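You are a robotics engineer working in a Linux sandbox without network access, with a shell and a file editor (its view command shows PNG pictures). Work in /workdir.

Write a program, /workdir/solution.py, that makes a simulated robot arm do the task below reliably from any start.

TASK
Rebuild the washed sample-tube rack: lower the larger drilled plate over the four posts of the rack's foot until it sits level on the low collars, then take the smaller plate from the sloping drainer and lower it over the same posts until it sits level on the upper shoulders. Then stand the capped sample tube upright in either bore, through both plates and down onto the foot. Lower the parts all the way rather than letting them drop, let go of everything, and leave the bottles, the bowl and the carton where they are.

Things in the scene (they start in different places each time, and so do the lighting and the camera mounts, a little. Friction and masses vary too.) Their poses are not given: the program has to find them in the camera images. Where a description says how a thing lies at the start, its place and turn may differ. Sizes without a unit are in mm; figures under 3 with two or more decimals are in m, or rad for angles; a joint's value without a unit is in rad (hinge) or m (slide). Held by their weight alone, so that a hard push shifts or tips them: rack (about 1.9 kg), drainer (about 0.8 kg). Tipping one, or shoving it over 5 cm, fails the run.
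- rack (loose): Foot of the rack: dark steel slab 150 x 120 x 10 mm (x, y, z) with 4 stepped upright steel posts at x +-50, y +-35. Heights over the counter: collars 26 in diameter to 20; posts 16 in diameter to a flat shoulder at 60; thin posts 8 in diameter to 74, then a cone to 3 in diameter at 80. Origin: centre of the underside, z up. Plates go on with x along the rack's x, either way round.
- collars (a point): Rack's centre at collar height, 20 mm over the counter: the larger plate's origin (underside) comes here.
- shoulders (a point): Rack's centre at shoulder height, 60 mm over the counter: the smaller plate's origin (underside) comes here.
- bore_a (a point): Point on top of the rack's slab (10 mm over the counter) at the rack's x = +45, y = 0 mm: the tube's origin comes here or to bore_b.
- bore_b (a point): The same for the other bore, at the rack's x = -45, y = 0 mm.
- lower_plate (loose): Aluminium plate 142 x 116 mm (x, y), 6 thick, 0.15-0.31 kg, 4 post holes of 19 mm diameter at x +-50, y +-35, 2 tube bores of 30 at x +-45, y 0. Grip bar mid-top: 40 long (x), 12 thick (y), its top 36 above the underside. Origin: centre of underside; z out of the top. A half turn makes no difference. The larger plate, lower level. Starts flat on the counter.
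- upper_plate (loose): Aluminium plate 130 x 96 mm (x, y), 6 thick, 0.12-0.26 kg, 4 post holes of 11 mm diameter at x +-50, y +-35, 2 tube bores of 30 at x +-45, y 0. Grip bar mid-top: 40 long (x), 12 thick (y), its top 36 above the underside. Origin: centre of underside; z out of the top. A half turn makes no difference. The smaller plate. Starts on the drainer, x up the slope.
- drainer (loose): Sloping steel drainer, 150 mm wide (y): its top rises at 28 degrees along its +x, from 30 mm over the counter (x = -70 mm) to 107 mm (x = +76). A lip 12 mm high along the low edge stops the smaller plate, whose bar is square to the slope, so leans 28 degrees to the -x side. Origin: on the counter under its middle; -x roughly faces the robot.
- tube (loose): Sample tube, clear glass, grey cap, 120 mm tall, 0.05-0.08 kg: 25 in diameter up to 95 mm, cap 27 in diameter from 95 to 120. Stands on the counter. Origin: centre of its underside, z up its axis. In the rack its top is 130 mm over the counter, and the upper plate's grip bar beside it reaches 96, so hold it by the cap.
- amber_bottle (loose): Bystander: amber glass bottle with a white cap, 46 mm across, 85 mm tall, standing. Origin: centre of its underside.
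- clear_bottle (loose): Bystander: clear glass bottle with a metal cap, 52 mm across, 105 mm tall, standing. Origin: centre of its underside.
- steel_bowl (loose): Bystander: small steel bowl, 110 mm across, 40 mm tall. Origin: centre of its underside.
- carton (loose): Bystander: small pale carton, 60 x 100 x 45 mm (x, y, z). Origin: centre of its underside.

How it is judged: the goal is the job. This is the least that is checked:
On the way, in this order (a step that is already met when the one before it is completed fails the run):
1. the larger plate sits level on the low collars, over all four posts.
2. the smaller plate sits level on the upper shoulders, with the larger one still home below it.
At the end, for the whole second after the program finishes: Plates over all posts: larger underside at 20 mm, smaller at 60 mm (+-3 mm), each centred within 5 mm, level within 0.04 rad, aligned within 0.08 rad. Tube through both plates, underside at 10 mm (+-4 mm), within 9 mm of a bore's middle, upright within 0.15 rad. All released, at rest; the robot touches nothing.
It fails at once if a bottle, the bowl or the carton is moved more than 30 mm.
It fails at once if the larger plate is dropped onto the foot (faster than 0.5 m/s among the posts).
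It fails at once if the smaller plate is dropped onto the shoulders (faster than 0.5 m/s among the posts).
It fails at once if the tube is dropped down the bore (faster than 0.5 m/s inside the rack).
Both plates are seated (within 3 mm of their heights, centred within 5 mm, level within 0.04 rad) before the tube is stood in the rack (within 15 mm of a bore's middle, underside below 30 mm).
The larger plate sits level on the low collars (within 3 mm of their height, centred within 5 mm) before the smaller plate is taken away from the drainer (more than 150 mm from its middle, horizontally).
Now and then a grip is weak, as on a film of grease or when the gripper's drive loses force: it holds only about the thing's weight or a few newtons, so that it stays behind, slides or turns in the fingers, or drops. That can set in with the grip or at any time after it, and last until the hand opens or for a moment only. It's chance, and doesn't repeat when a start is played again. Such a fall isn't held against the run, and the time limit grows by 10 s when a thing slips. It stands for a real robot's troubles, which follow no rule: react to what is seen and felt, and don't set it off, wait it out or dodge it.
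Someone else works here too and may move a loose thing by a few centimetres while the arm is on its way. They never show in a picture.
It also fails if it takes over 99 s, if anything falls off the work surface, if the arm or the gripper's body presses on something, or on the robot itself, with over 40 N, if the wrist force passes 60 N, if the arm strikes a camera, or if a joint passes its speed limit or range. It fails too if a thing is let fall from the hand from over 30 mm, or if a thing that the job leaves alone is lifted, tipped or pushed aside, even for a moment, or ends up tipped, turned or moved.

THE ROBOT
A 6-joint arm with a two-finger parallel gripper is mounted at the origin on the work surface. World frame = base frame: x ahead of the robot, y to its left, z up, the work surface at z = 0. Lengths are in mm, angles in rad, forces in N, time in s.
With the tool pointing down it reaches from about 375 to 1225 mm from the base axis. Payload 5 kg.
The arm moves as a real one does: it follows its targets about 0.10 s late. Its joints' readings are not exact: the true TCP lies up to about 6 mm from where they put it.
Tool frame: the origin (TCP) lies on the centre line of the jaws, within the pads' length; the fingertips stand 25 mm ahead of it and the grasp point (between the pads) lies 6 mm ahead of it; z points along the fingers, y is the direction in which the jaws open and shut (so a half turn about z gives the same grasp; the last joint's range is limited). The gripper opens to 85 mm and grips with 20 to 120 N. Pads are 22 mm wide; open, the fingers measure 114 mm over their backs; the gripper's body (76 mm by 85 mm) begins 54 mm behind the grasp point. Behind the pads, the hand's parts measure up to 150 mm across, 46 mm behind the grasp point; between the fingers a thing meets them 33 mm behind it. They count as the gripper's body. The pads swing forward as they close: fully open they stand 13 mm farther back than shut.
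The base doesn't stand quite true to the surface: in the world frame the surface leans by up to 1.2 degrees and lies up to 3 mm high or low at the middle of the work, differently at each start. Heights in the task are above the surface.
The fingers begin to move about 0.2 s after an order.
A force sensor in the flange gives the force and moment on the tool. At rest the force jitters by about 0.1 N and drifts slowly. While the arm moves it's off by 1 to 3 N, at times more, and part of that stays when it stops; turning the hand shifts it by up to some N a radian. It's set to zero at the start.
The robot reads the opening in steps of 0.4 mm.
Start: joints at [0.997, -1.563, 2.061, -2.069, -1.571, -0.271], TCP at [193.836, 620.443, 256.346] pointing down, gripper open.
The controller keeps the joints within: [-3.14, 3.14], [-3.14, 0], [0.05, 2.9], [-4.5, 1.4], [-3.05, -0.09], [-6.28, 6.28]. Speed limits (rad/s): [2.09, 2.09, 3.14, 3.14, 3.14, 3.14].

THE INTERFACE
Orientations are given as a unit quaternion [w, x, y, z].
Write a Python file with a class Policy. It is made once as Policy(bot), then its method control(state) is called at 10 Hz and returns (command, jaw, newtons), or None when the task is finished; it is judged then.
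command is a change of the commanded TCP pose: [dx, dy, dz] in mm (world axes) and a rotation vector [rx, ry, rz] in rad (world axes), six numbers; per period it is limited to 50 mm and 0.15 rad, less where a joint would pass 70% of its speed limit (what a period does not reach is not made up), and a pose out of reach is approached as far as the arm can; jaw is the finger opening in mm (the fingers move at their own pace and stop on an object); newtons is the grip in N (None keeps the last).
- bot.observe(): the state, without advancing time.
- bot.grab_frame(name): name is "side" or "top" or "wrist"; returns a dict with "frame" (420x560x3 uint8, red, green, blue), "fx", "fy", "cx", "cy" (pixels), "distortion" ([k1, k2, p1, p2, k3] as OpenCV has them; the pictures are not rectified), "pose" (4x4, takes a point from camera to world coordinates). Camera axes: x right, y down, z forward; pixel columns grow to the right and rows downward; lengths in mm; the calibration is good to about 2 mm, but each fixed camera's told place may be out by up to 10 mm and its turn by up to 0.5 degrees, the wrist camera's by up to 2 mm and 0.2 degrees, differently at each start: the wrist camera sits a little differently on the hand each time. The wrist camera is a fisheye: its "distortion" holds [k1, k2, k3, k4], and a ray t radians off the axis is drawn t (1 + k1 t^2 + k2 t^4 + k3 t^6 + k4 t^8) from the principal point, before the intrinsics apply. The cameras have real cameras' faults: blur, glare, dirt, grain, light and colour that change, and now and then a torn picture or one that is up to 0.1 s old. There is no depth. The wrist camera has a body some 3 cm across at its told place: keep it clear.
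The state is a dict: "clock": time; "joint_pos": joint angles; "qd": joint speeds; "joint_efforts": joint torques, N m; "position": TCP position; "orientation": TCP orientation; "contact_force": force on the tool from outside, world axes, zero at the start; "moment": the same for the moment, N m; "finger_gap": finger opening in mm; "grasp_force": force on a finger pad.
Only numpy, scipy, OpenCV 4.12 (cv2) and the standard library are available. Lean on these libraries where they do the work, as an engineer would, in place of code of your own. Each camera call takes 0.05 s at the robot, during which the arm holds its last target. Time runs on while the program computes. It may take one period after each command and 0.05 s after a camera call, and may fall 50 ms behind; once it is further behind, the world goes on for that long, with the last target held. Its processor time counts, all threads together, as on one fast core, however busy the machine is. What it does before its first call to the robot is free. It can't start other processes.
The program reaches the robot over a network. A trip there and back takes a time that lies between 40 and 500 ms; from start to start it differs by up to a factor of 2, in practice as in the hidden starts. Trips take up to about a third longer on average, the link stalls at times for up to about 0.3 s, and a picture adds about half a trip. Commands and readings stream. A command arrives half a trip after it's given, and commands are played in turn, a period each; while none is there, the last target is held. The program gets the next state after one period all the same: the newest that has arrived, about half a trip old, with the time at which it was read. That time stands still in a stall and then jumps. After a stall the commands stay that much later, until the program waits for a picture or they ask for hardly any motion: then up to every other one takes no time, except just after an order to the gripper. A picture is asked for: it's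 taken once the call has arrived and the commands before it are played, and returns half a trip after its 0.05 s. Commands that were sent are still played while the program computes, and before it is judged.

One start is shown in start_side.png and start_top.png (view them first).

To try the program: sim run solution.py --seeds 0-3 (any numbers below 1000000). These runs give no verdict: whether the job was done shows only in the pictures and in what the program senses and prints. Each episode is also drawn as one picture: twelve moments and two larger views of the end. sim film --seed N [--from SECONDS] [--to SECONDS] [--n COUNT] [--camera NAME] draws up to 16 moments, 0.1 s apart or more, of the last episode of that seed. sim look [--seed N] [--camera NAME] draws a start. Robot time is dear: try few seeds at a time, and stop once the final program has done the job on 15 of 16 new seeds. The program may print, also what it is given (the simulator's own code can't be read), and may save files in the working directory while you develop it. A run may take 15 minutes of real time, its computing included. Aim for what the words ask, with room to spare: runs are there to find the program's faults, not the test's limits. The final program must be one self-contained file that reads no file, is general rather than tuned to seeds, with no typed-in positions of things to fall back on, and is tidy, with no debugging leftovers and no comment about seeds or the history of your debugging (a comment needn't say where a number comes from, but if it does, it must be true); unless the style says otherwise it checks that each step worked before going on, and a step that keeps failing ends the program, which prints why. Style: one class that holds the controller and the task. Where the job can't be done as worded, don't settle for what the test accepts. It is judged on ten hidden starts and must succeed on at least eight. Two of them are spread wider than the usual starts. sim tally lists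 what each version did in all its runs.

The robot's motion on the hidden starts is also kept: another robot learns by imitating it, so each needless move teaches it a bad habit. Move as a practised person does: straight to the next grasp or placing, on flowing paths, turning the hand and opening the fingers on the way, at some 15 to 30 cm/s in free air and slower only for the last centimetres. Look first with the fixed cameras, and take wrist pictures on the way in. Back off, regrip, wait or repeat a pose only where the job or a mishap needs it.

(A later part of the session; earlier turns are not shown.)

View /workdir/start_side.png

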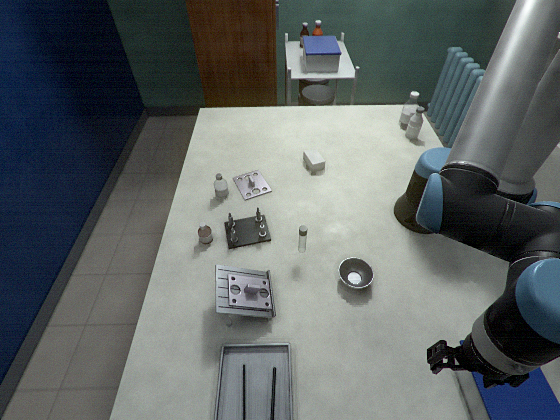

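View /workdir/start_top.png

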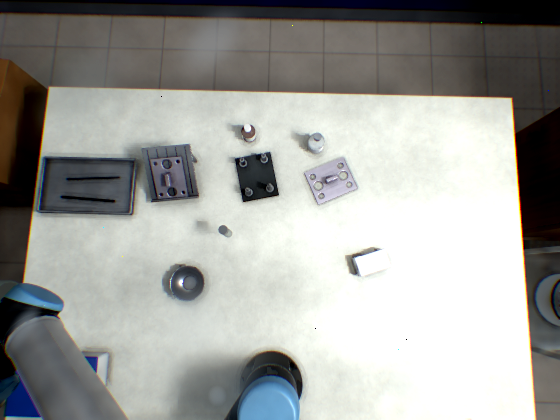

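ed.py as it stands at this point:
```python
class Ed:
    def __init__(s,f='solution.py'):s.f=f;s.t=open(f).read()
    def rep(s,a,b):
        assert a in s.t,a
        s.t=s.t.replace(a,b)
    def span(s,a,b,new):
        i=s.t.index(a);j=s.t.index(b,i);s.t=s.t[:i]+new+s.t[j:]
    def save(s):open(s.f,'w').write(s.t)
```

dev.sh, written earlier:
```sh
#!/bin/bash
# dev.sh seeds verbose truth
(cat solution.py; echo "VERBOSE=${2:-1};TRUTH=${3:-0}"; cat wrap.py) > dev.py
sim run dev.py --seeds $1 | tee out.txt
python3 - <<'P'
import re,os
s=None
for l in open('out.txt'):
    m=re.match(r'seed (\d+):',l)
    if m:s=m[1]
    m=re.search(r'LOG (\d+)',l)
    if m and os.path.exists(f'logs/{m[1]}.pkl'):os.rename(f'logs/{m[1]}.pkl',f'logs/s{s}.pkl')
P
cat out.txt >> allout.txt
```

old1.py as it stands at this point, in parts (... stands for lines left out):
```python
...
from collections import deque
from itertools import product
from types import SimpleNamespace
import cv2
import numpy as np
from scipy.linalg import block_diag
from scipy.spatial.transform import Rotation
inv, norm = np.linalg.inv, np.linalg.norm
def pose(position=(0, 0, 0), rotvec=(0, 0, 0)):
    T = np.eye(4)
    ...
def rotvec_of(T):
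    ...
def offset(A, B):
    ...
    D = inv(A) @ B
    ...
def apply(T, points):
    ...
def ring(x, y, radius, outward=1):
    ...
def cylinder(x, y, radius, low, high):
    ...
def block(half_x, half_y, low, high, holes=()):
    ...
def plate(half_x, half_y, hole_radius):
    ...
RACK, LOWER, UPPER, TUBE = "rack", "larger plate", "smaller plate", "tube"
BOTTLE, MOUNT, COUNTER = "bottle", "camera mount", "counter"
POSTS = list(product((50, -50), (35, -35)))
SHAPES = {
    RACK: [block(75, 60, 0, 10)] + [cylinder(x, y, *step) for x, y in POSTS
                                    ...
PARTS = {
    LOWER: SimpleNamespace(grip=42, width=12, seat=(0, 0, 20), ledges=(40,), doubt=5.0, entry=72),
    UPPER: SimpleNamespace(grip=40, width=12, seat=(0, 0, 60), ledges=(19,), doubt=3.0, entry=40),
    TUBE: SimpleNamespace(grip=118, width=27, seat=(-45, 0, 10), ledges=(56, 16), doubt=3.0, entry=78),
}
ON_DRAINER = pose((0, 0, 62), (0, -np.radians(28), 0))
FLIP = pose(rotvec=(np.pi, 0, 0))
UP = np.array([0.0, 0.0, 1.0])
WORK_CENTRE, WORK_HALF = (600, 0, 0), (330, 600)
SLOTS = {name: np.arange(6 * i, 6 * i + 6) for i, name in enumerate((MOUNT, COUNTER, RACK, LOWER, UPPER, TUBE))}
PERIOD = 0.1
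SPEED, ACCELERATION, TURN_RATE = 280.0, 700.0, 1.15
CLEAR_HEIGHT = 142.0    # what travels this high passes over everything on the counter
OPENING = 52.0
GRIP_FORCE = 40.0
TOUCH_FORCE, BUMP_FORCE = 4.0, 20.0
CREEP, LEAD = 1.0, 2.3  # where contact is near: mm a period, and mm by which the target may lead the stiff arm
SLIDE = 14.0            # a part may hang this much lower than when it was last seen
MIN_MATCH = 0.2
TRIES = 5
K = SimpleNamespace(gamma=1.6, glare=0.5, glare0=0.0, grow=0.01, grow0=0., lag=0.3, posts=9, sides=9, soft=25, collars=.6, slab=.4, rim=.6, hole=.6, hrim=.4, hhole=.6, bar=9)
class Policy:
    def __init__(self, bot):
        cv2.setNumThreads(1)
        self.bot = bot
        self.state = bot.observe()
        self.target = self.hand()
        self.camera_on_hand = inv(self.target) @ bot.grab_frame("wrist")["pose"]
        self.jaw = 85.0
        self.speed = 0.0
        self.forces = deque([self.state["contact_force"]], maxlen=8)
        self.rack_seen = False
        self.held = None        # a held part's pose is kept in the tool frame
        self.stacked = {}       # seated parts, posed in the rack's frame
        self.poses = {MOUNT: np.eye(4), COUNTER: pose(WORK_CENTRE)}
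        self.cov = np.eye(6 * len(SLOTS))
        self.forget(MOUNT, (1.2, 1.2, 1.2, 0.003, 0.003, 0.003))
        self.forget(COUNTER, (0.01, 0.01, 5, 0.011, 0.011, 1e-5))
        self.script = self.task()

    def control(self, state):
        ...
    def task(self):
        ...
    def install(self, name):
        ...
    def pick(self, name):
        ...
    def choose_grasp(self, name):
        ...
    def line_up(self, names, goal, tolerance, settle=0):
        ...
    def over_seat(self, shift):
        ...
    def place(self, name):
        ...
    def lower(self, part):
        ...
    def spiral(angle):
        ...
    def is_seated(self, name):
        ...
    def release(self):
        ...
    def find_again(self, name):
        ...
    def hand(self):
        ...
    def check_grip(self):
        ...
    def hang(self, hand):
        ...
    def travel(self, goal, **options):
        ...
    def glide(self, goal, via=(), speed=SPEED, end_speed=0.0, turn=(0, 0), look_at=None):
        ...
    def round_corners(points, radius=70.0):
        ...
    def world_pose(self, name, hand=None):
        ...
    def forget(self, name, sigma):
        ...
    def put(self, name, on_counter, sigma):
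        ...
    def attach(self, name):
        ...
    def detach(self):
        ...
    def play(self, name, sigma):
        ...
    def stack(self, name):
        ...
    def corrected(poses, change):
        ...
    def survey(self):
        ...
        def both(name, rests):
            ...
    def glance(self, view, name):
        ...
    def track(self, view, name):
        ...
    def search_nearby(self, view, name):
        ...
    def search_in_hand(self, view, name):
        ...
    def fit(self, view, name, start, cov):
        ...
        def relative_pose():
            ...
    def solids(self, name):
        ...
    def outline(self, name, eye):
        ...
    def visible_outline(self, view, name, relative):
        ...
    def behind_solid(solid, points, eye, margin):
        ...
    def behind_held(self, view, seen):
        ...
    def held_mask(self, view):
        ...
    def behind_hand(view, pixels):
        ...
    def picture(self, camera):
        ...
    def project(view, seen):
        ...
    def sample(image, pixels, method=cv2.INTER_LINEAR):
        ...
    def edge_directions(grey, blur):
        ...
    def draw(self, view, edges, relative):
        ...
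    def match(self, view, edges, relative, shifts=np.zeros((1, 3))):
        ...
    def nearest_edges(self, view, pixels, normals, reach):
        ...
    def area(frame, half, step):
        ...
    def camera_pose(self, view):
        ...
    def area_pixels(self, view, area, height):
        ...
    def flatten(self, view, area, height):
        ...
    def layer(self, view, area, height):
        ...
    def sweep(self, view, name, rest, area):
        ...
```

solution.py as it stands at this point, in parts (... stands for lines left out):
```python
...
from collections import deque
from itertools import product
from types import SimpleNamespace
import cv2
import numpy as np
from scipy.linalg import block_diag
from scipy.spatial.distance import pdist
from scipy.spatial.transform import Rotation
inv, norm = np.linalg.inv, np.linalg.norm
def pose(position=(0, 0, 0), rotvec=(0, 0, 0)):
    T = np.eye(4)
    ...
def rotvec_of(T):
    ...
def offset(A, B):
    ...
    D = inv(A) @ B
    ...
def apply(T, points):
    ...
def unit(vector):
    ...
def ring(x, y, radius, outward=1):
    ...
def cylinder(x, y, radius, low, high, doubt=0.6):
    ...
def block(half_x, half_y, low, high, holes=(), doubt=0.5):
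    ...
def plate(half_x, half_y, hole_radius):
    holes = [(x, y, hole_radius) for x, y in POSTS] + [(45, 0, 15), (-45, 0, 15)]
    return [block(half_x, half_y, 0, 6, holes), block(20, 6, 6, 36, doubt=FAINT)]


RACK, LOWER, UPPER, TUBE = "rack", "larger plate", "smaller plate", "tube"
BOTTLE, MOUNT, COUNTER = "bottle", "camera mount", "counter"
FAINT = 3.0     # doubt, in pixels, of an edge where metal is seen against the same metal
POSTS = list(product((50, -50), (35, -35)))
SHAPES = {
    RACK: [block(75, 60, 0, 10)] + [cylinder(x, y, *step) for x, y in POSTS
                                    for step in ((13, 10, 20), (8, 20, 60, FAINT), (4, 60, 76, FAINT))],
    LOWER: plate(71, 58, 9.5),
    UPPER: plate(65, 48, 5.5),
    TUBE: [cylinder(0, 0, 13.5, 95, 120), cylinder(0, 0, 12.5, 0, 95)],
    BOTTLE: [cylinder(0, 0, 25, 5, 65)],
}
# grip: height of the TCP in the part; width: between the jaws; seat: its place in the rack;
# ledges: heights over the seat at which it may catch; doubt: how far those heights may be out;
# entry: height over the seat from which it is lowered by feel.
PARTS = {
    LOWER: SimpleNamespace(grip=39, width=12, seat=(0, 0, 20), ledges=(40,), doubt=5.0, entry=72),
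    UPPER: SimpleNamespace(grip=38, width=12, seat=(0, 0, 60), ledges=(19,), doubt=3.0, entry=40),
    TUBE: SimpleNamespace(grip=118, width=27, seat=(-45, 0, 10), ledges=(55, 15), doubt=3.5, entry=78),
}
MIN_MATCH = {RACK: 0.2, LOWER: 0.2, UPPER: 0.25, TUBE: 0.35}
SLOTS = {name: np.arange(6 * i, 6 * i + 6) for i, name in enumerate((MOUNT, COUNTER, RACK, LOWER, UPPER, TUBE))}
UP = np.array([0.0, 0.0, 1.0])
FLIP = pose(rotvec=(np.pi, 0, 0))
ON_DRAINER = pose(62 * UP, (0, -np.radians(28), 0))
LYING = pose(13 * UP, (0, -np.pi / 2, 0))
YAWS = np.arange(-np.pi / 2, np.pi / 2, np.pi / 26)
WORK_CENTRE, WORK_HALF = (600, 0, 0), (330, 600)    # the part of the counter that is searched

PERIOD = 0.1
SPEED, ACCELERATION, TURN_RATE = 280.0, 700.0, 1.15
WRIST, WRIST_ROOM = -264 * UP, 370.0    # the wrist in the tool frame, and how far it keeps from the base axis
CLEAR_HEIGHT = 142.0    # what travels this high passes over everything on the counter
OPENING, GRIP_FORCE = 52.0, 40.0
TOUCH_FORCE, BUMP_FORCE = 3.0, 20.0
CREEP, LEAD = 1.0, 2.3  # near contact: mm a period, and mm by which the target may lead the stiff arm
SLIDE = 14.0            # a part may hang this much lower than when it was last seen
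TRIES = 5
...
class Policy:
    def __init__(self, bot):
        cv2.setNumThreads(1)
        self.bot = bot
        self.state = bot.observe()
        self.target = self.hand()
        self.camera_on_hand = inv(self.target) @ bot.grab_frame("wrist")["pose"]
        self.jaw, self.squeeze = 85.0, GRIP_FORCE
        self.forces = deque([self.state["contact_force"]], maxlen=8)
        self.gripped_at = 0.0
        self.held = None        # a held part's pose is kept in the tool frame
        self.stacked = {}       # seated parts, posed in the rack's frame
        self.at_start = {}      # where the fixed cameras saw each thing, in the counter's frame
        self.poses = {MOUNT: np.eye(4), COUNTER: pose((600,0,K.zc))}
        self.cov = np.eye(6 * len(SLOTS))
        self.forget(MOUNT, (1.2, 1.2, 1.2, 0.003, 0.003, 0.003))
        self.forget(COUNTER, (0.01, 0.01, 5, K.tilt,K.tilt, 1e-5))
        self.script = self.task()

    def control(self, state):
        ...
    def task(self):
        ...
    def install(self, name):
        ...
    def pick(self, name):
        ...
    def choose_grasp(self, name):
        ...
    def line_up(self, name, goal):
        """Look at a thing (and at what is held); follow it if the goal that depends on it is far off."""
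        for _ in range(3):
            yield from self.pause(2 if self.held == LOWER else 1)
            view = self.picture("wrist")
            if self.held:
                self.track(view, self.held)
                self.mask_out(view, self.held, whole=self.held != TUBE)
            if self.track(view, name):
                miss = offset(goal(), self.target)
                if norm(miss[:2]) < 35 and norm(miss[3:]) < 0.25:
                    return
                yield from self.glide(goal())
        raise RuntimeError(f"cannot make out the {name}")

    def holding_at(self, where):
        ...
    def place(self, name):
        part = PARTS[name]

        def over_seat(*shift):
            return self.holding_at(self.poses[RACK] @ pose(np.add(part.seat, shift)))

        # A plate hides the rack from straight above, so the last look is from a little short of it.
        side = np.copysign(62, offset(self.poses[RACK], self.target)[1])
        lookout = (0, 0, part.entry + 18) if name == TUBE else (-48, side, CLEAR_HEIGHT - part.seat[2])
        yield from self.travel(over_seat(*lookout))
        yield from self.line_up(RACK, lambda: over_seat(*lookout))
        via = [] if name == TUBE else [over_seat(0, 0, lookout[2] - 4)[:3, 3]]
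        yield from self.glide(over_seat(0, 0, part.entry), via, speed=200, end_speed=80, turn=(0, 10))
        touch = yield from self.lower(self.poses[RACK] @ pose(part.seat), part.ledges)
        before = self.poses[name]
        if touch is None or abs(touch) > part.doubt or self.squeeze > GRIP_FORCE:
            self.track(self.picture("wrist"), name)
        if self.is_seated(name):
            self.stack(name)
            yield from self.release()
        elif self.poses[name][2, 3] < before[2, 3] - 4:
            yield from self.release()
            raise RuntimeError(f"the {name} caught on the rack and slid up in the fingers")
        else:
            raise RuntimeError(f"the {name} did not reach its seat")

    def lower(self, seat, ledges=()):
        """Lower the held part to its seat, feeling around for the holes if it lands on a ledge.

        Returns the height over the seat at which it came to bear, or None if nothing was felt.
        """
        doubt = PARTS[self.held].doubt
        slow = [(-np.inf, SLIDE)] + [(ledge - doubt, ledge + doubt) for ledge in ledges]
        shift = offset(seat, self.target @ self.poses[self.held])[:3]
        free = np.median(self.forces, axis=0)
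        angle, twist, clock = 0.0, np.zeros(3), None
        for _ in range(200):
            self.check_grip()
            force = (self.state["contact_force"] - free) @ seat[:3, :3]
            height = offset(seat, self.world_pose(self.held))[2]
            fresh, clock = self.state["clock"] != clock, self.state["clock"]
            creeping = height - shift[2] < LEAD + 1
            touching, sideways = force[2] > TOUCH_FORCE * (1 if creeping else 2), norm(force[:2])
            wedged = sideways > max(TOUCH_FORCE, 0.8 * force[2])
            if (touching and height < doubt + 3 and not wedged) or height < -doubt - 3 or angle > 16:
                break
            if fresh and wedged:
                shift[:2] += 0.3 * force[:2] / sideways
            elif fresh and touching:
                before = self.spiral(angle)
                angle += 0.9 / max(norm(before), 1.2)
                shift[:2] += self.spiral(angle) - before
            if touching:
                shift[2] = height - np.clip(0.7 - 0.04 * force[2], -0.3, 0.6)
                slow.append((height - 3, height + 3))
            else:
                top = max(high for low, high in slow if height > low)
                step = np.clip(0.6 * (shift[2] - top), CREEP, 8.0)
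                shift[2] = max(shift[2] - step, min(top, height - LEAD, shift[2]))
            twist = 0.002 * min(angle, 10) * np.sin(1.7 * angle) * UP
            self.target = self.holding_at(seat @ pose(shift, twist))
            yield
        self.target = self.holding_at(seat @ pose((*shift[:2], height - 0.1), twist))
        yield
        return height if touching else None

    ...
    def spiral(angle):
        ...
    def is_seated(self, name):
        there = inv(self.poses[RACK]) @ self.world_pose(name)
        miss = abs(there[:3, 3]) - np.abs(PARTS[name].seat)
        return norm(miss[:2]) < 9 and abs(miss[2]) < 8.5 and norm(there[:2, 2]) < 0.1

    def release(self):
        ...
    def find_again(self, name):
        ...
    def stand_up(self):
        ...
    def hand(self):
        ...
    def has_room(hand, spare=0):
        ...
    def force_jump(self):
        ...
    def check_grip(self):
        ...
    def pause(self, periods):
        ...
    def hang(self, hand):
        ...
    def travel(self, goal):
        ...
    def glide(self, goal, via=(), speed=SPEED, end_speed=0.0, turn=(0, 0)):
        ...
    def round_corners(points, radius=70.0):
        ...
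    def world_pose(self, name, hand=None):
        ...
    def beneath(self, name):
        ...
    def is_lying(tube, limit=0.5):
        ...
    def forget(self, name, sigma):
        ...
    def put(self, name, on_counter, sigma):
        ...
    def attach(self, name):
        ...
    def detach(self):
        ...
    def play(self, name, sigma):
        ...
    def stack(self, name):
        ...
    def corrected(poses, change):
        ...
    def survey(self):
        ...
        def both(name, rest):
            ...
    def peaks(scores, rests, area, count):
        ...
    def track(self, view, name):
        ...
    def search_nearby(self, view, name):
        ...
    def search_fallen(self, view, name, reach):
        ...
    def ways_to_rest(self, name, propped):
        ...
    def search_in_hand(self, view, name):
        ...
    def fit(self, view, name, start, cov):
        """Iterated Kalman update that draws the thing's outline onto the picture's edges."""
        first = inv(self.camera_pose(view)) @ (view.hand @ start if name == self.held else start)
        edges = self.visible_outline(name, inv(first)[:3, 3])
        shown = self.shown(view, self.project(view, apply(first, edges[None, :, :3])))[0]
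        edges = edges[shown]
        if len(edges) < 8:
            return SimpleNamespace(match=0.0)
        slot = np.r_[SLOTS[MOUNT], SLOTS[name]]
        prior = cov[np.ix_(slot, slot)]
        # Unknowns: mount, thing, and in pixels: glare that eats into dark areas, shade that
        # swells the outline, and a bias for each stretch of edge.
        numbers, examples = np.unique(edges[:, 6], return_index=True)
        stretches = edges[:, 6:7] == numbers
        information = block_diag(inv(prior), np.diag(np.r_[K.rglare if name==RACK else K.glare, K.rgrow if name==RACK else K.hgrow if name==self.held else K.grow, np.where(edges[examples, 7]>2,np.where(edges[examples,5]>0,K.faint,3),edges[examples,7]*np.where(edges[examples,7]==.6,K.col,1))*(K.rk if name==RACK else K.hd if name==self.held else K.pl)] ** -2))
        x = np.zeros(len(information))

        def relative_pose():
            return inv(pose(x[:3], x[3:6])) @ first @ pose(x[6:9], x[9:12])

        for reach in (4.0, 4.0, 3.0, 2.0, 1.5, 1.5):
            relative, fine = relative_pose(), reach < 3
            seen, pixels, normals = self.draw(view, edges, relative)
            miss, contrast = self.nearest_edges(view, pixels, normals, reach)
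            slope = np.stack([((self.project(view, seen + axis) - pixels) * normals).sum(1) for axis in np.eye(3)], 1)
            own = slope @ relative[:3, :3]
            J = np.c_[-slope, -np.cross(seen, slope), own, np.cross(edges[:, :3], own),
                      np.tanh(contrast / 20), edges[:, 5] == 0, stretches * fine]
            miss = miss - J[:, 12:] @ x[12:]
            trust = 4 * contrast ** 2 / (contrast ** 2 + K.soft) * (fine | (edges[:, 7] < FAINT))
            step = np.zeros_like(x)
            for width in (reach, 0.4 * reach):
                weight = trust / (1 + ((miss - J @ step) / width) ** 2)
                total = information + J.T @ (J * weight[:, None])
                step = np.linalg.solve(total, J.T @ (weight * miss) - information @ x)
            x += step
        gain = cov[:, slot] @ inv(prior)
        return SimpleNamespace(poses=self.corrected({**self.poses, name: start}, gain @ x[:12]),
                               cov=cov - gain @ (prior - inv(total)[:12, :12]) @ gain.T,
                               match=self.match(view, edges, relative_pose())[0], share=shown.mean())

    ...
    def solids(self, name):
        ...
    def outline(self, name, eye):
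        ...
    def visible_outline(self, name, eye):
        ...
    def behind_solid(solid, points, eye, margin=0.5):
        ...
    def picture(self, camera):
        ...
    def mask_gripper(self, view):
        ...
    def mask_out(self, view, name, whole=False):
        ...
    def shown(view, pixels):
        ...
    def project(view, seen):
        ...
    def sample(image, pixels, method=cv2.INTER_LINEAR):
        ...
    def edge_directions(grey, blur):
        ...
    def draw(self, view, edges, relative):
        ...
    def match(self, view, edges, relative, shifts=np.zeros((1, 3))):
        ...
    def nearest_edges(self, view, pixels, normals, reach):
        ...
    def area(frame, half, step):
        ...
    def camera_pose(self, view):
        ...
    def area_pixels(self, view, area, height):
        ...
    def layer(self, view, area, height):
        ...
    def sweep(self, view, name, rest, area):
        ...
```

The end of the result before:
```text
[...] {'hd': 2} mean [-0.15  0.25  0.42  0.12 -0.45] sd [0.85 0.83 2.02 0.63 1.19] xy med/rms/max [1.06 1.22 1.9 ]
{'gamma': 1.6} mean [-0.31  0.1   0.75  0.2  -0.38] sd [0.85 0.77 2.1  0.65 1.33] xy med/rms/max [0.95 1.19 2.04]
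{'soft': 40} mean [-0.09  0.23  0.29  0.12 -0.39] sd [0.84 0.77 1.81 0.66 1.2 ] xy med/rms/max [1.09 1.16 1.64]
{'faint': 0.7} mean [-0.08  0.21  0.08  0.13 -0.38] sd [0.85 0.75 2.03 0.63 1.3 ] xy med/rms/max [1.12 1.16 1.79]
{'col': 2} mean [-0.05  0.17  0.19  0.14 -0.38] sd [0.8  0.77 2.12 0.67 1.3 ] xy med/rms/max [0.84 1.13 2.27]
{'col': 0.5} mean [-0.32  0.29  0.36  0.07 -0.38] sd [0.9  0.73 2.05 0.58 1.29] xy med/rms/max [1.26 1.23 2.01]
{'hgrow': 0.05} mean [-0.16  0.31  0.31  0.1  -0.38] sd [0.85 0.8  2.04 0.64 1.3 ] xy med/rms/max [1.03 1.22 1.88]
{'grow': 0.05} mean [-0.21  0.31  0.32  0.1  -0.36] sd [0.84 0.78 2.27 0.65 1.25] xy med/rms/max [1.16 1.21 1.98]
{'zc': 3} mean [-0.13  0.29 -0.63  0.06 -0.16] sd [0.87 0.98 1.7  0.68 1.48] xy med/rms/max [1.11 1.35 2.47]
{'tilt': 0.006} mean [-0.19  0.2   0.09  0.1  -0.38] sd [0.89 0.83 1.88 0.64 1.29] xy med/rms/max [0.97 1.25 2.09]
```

```bash
cd /workdir; sed -i 's/(0.01, 0.01, 5, K.tilt/(0.01, 0.01, 3.5, K.tilt/' solution.py; python3 ev.py "
B=dict(pl=2.,rgrow=.01,grow=.01,hgrow=.01,tilt=.009,zc=4,soft=40)
run(1,show='rn',**B)
for kw in (dict(pl=1),dict(rk=.7),dict(rk=1.5),dict(faint=.7),dict(col=1.6),dict(soft=100),dict(gamma=1.8),dict(glare=.7,rglare=.7)):
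  print(kw,end=' ');run(**{**B,**kw})
" | sed "s/ {'pl.*} / /"
```

View /workdir/m.png

```text
[[ 0.    1.17  0.89 -3.33 -0.32  1.76 32.33]
 [ 1.    0.88 -0.09  2.55  0.4  -0.73 37.97]
 [ 3.   -1.3   0.14 -1.57  0.33 -0.99 45.3 ]
 [ 5.   -0.96  0.42 -0.81  0.26  1.28 46.02]
 [ 6.    1.05 -1.08  0.23  1.66  0.51 41.05]
 [ 7.   -0.77 -0.29 -1.82  0.11 -0.07 40.98]
 [ 8.   -0.26  1.33 -1.8  -1.41 -1.81 40.44]
 [ 9.   -0.66 -0.91 -0.03  0.25  0.82 43.54]
 [10.   -0.6   0.49 -2.51  1.15  1.48 42.45]
 [11.    0.43  2.   -2.63 -0.62 -1.22 33.99]
 [12.    0.98  0.96  1.62 -0.34  0.26 33.13]
 [13.    0.95 -0.86  1.2  -0.07  0.56 32.52]
 [14.   -0.01  0.69 -3.4  -0.15  1.22 35.87]
 [15.    0.65  0.7  -1.07 -0.09  1.8  38.23]
 [16.   -0.01 -0.23 -1.14  0.03 -0.75 38.52]]
{'show': 'rn', 'pl': 2.0, 'rgrow': 0.01, 'grow': 0.01, 'hgrow': 0.01, 'tilt': 0.009, 'zc': 4, 'soft': 40} mean [ 0.1   0.28 -0.97  0.08  0.27] sd [0.8  0.84 1.72 0.68 1.12] xy med/rms/max [1.13 1.2  2.05]
{'pl': 1} mean [ 0.2   0.2  -1.    0.11  0.41] sd [0.93 0.84 1.94 0.68 1.19] xy med/rms/max [1.24 1.28 1.97]
{'rk': 0.7} mean [ 0.04  0.26 -0.81  0.06  0.27] sd [0.84 0.84 1.73 0.64 1.12] xy med/rms/max [1.18 1.22 1.95]
{'rk': 1.5} mean [ 0.25  0.23 -1.14  0.1   0.28] sd [0.8  0.87 1.82 0.71 1.12] xy med/rms/max [1.21 1.23 2.37]
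{'faint': 0.7} mean [ 0.23  0.18 -1.19  0.11  0.28] sd [0.88 0.91 1.67 0.67 1.11] xy med/rms/max [1.22 1.3  2.17]
{'col': 1.6} mean [ 0.22  0.18 -1.1   0.11  0.28] sd [0.78 0.86 1.67 0.7  1.11] xy med/rms/max [1.02 1.19 2.07]
{'soft': 100} mean [ 0.06  0.14 -0.83  0.11  0.25] sd [0.91 0.82 1.58 0.69 1.11] xy med/rms/max [1.26 1.23 1.9 ]
{'gamma': 1.8} mean [ 0.02  0.19 -0.51  0.14  0.4 ] sd [0.91 0.77 1.51 0.73 0.93] xy med/rms/max [1.15 1.2  1.79]
{'glare': 0.7, 'rglare': 0.7} mean [ 0.12  0.23 -0.8   0.1   0.22] sd [0.87 0.84 1.58 0.69 1.12] xy med/rms/max [1.08 1.23 1.94]
```

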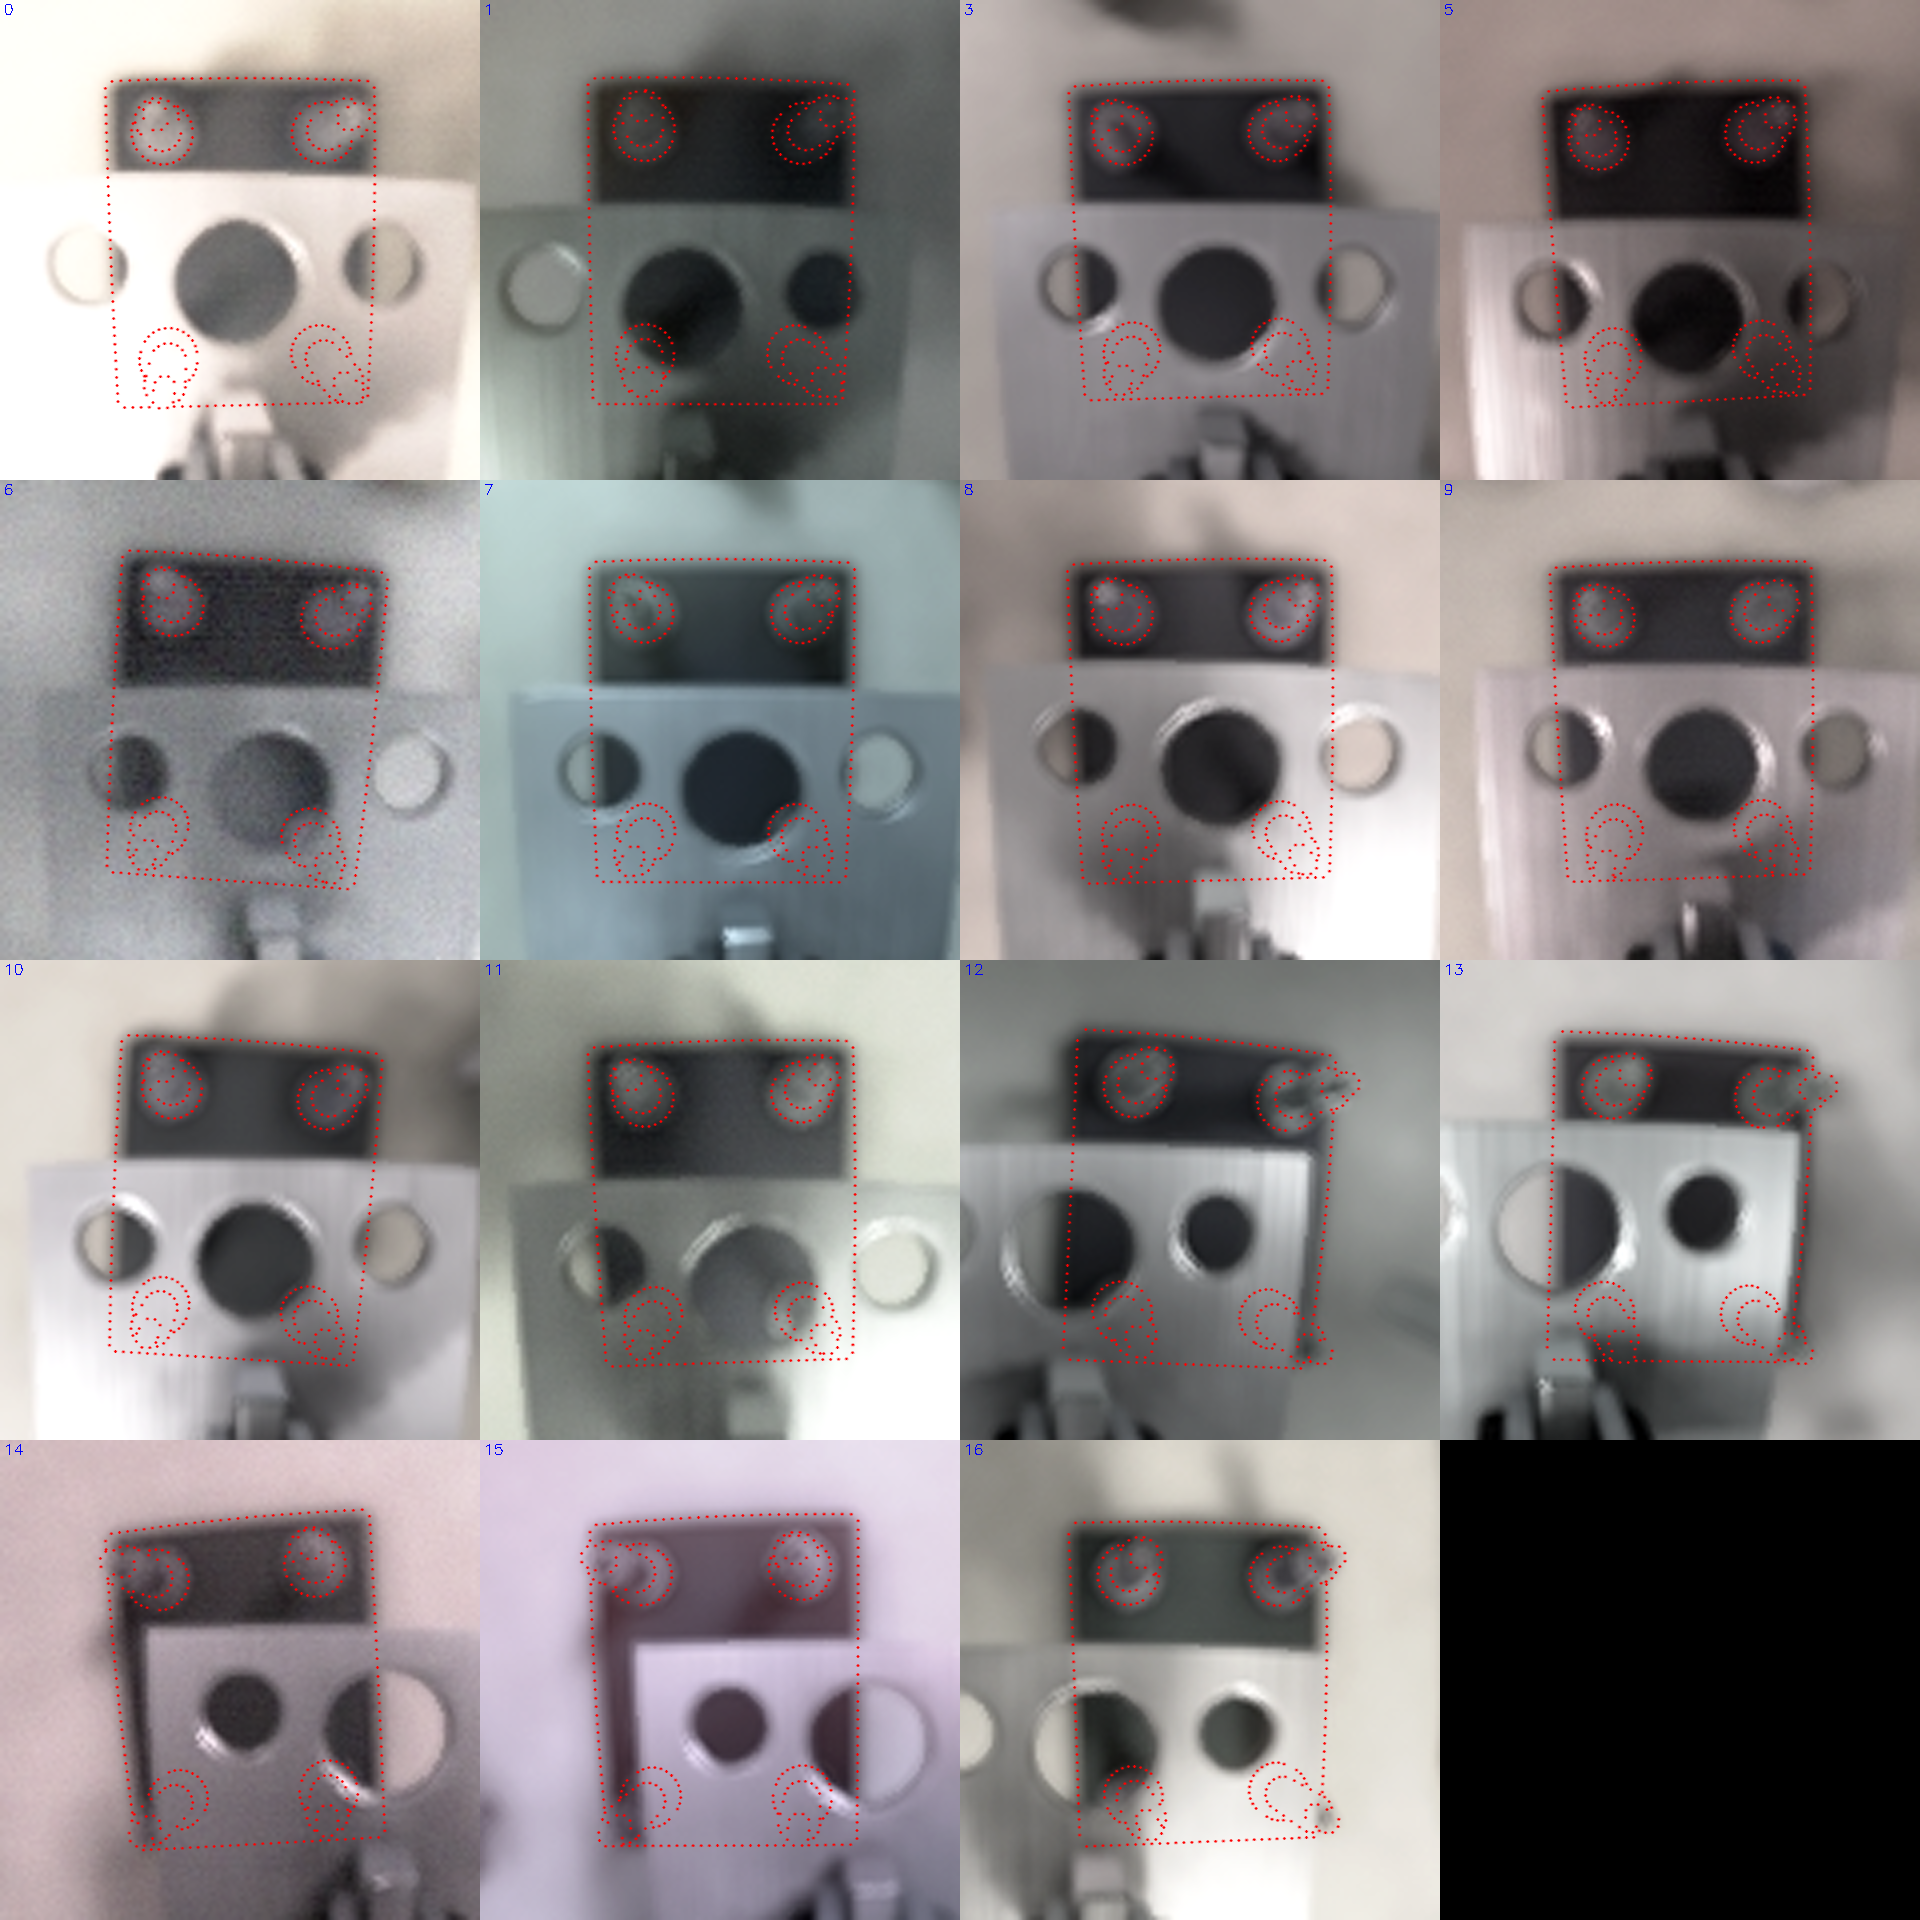

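```bash
cd /workdir; cp keep.py solution.py; python3 - <<'E'
from ed import Ed
e=Ed()
e.span("        # Unknowns: mount","        numbers,","        # Unknowns: mount, thing, and in pixels: glare that eats into dark areas, and a bias per stretch of edge.\n")
e.rep("        information = block_diag(inv(prior), np.diag(np.r_[0.4, 0.3, edges[examples, 7]] ** -2))","        doubts = edges[examples, 7] * (1 if name in (RACK, self.held) else 2)\n        information = block_diag(inv(prior), np.diag(np.r_[0.6, doubts] ** -2))")
e.rep("np.tanh(contrast / 20), edges[:, 5] == 0, ","np.tanh(contrast / 20), ")
e.rep("** 2.2","** 2");e.rep("contrast ** 2 + 10","contrast ** 2 + 60");e.rep("5, 0.011, 0.011","3.5, 0.009, 0.009")
e.rep("(600, 0, 0), (330, 600)    # the part of the counter that is searched","(600, 0, 4), (330, 600)    # the searched part of the counter; the arm reads it a little high")
e.rep("(13, 10, 20)","(13, 10, 20, 0.8)")
e.rep("copysign(62","copysign(92");e.rep("(-48, side","(-52, side")
e.rep("norm(miss[:2]) < 35","norm(miss[:2]) < (25 if self.held else 35)")
e.rep("ledges=(55, 15), doubt=3.5","ledges=(54, 14), doubt=4.0")
e.rep("height < -doubt - 3","height < -9")
e.rep("abs(miss[2]) < 8.5","-11 < miss[2] < 8.5")
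e.rep("miss = abs(there[:3, 3]) - np.abs(PARTS[name].seat)","miss = np.r_[abs(there[:2, 3]), there[2, 3]] - np.abs(PARTS[name].seat)")
e.save()
E
cat > f.sh <<'E'
grep -v -e ' track .*held True' -e attach -e 'lower$' -e LOG -e drawn -e STACK | cut -c1-190
E
./dev.sh 20 1 0 "(LOWER,0.0),(LOWER,0.9),(UPPER,0.25),(TUBE,0.0)" | sh f.sh; ./dev.sh 21 1 0 "(LOWER,3.0),(UPPER,1.2),(TUBE,0.6)" | sh f.sh
```

```text
seed 20: ran (67.83 s, 5.4 s of it while the program computed)
  peaks (forces smoothed over 0.04 s; joint_speed as a share of its limit): {'wrist_N': 27.0, 'joint_speed': 0.63}; upsets: ['lower_plate was moved 26 mm at 4.3 s']
  printed:
    5.4 track larger plate  True [0.46 0.18] [-0.19 33.17  5.71] [-0.26  0.55 -1.3 ] 0.03s
    6.5 track larger plate  True [0.35 0.35] [ 0.03 -1.29 -0.53] [-0.08 -0.06 -0.18] 0.02s
    7.0 INJECT ('larger plate', 0.0)
    7.5 WEAK larger plate 0.0
    At 7.8 s: the larger plate slipped out of the fingers
    9.4 FALLEN larger plate 160 True [0.35 0.35 0.35 0.34] [ 440.8  -302.28    9.36] [0.   0.01 1.  ] 1.34s
    12.0 track larger plate  True [0.43 0.43] [ 0.52  0.53 -0.51] [-0.1   0.03  0.1 ] 0.03s
    12.9 track larger plate  True [0.34 0.34] [-0.04  0.3   0.3 ] [-0.07 -0.01 -0.08] 0.03s
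    14.4 INJECT ('larger plate', 0.9)
    14.7 WEAK larger plate 19.542551636695862
    15.0 track larger plate held False [0.07 0.02] [-0.  0. -0.] [0. 0. 0.] 0.02s
    15.0 track rack  True [0.45 0.46] [4.54 8.44 1.09] [ 0.24 -0.06  0.78] 0.04s
    At 15.3 s: the larger plate slipped out of the fingers
    16.8 FALLEN larger plate 160 True [0.46 0.45 0.45 0.45] [ 550.86 -211.9     9.71] [-0.    0.01  1.  ] 1.31s
    19.5 track larger plate  True [0.52 0.52] [-1.1   1.    3.31] [ 0.5   0.02 -0.28] 0.03s
    20.4 track larger plate  True [0.43 0.44] [-0.19 -0.11  0.31] [ 0.14  0.13 -0.25] 0.02s
    22.1 track rack  True [0.45 0.45] [-0.13 -0.09 -0.7 ] [-0.08  0.06  0.02] 0.04s
    28.4 lowered in 5.2 spiral 2.7 touch -1.2
    31.0 track smaller plate  True [0.48 0.36] [ 0.3   8.32 -9.93] [-1.53 -1.63 -3.37] 0.03s
    32.0 track smaller plate  True [0.5  0.51] [ 0.08  0.33 -0.9 ] [-0.04  0.06  0.12] 0.03s
    32.8 INJECT ('smaller plate', 0.25)
    33.1 WEAK smaller plate 18.478402197360992
    At 33.6 s: the smaller plate slipped out of the fingers
    35.1 FALLEN smaller plate 160 True [0.41 0.41 0.39 0.38] [363.83 221.89  53.84] [ 0.3  -0.14  0.94] 1.06s
    37.4 track smaller plate  True [0.32 0.3 ] [-0.78  0.38 -1.44] [-7.88 -4.83 -1.18] 0.03s
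    38.2 track smaller plate  True [0.26 0.3 ] [-0.08 -0.07  0.43] [ 0.32  0.23 -0.34] 0.02s
    At 38.8 s: the smaller plate slipped out of the fingers
    40.4 FALLEN smaller plate 160 True [0.4  0.4  0.4  0.39] [364.48 224.14  27.24] [-0.38  0.03  0.93] 1.02s
    42.8 track smaller plate  True [0.39 0.4 ] [ 0.56 -0.87 -0.61] [ 0.84  0.65 -0.07] 0.03s
    43.7 track smaller plate  True [0.43 0.43] [-0.1  -0.19 -0.92] [1.18 0.45 0.06] 0.03s
    46.5 track rack  True [0.31 0.32] [-1.05 -0.14  0.08] [-0.14 -0.12 -0.22] 0.04s
    50.8 lowered in 3.2 spiral 0 touch 1.9
    52.4 track tube  True [0.62 0.62] [ 3.92  8.84 -0.23] [-0.12  0.01 -4.06] 0.02s
    53.3 track tube  True [0.6 0.6] [ 0.09 -0.07 -0.63] [-0.15 -0.04 -4.65] 0.02s
    53.8 INJECT ('tube', 0.0)
    54.1 WEAK tube 21.277021765708923
    At 54.5 s: the tube slipped out of the fingers
    56.2 FALLEN tube 160 True [0.62 0.29 0.2  0.19] [ 473.1  -131.73    7.97] [-0.01  0.01  1.  ] 0.10s
    57.4 track tube  True [0.63 0.63] [ 0.78  0.17 -0.86] [-0.08 -0.02 -1.45] 0.02s
    58.2 track tube  True [0.61 0.62] [ 0.18 -0.03 -0.57] [-0.09  0.02 -2.27] 0.02s
    59.8 track rack  True [0.45 0.44] [-0.38 -0.56  0.08] [-0.12 -0.09 -0.11] 0.05s
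    65.3 lowered in 5.0 spiral 0 touch -0.8
    The rack is rebuilt and the tube stands in it.
1 run
seed 21: stopped at 25.86 s: the force at the wrist passed 60 N (25.86 s, 1.63 s of it while the program computed)
  peaks (forces smoothed over 0.04 s; joint_speed as a share of its limit): {'wrist_N': 61.62, 'joint_speed': 0.4}
  printed:
    5.2 track larger plate  True [0.3 0.3] [-8.74 -1.84  8.19] [-0.44  0.28  3.18] 0.02s
    6.0 track larger plate  True [0.34 0.31] [ 0.07  0.84 -0.69] [ 0.04 -0.3  -0.38] 0.02s
    8.4 track rack  True [0.28 0.26] [ -6.34 -12.1    0.74] [0.   0.05 1.66] 0.03s
    9.6 INJECT ('larger plate', 3.0)
    9.9 WEAK larger plate 25.00577062368393
    15.1 lowered in 5.7 spiral 7.6 touch 4.3
    17.7 track smaller plate  True [0.57 0.16] [-5.51 -9.3   5.2 ] [0.63 1.15 0.07] 0.03s
    18.6 track smaller plate  True [0.58 0.58] [-0.07  0.04 -0.24] [ 0.13  0.72 -0.12] 0.03s
    20.4 INJECT ('smaller plate', 1.2)
    20.7 WEAK smaller plate 23.253186643123627
    20.7 track rack  True [0.41 0.41] [-0.4   0.27 -0.63] [0.05 0.2  0.22] 0.04s
    At 21.1 s: the smaller plate slipped out of the fingers
    22.6 FALLEN smaller plate 160 True [0.35 0.33 0.32 0.31] [630.31  88.69   5.02] [-0.    0.02  1.  ] 1.04s
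    25.3 track smaller plate  True [0.23 0.3 ] [ 0.9   0.6  -0.23] [ 0.03 -0.07  0.04] 0.02s
1 run
```

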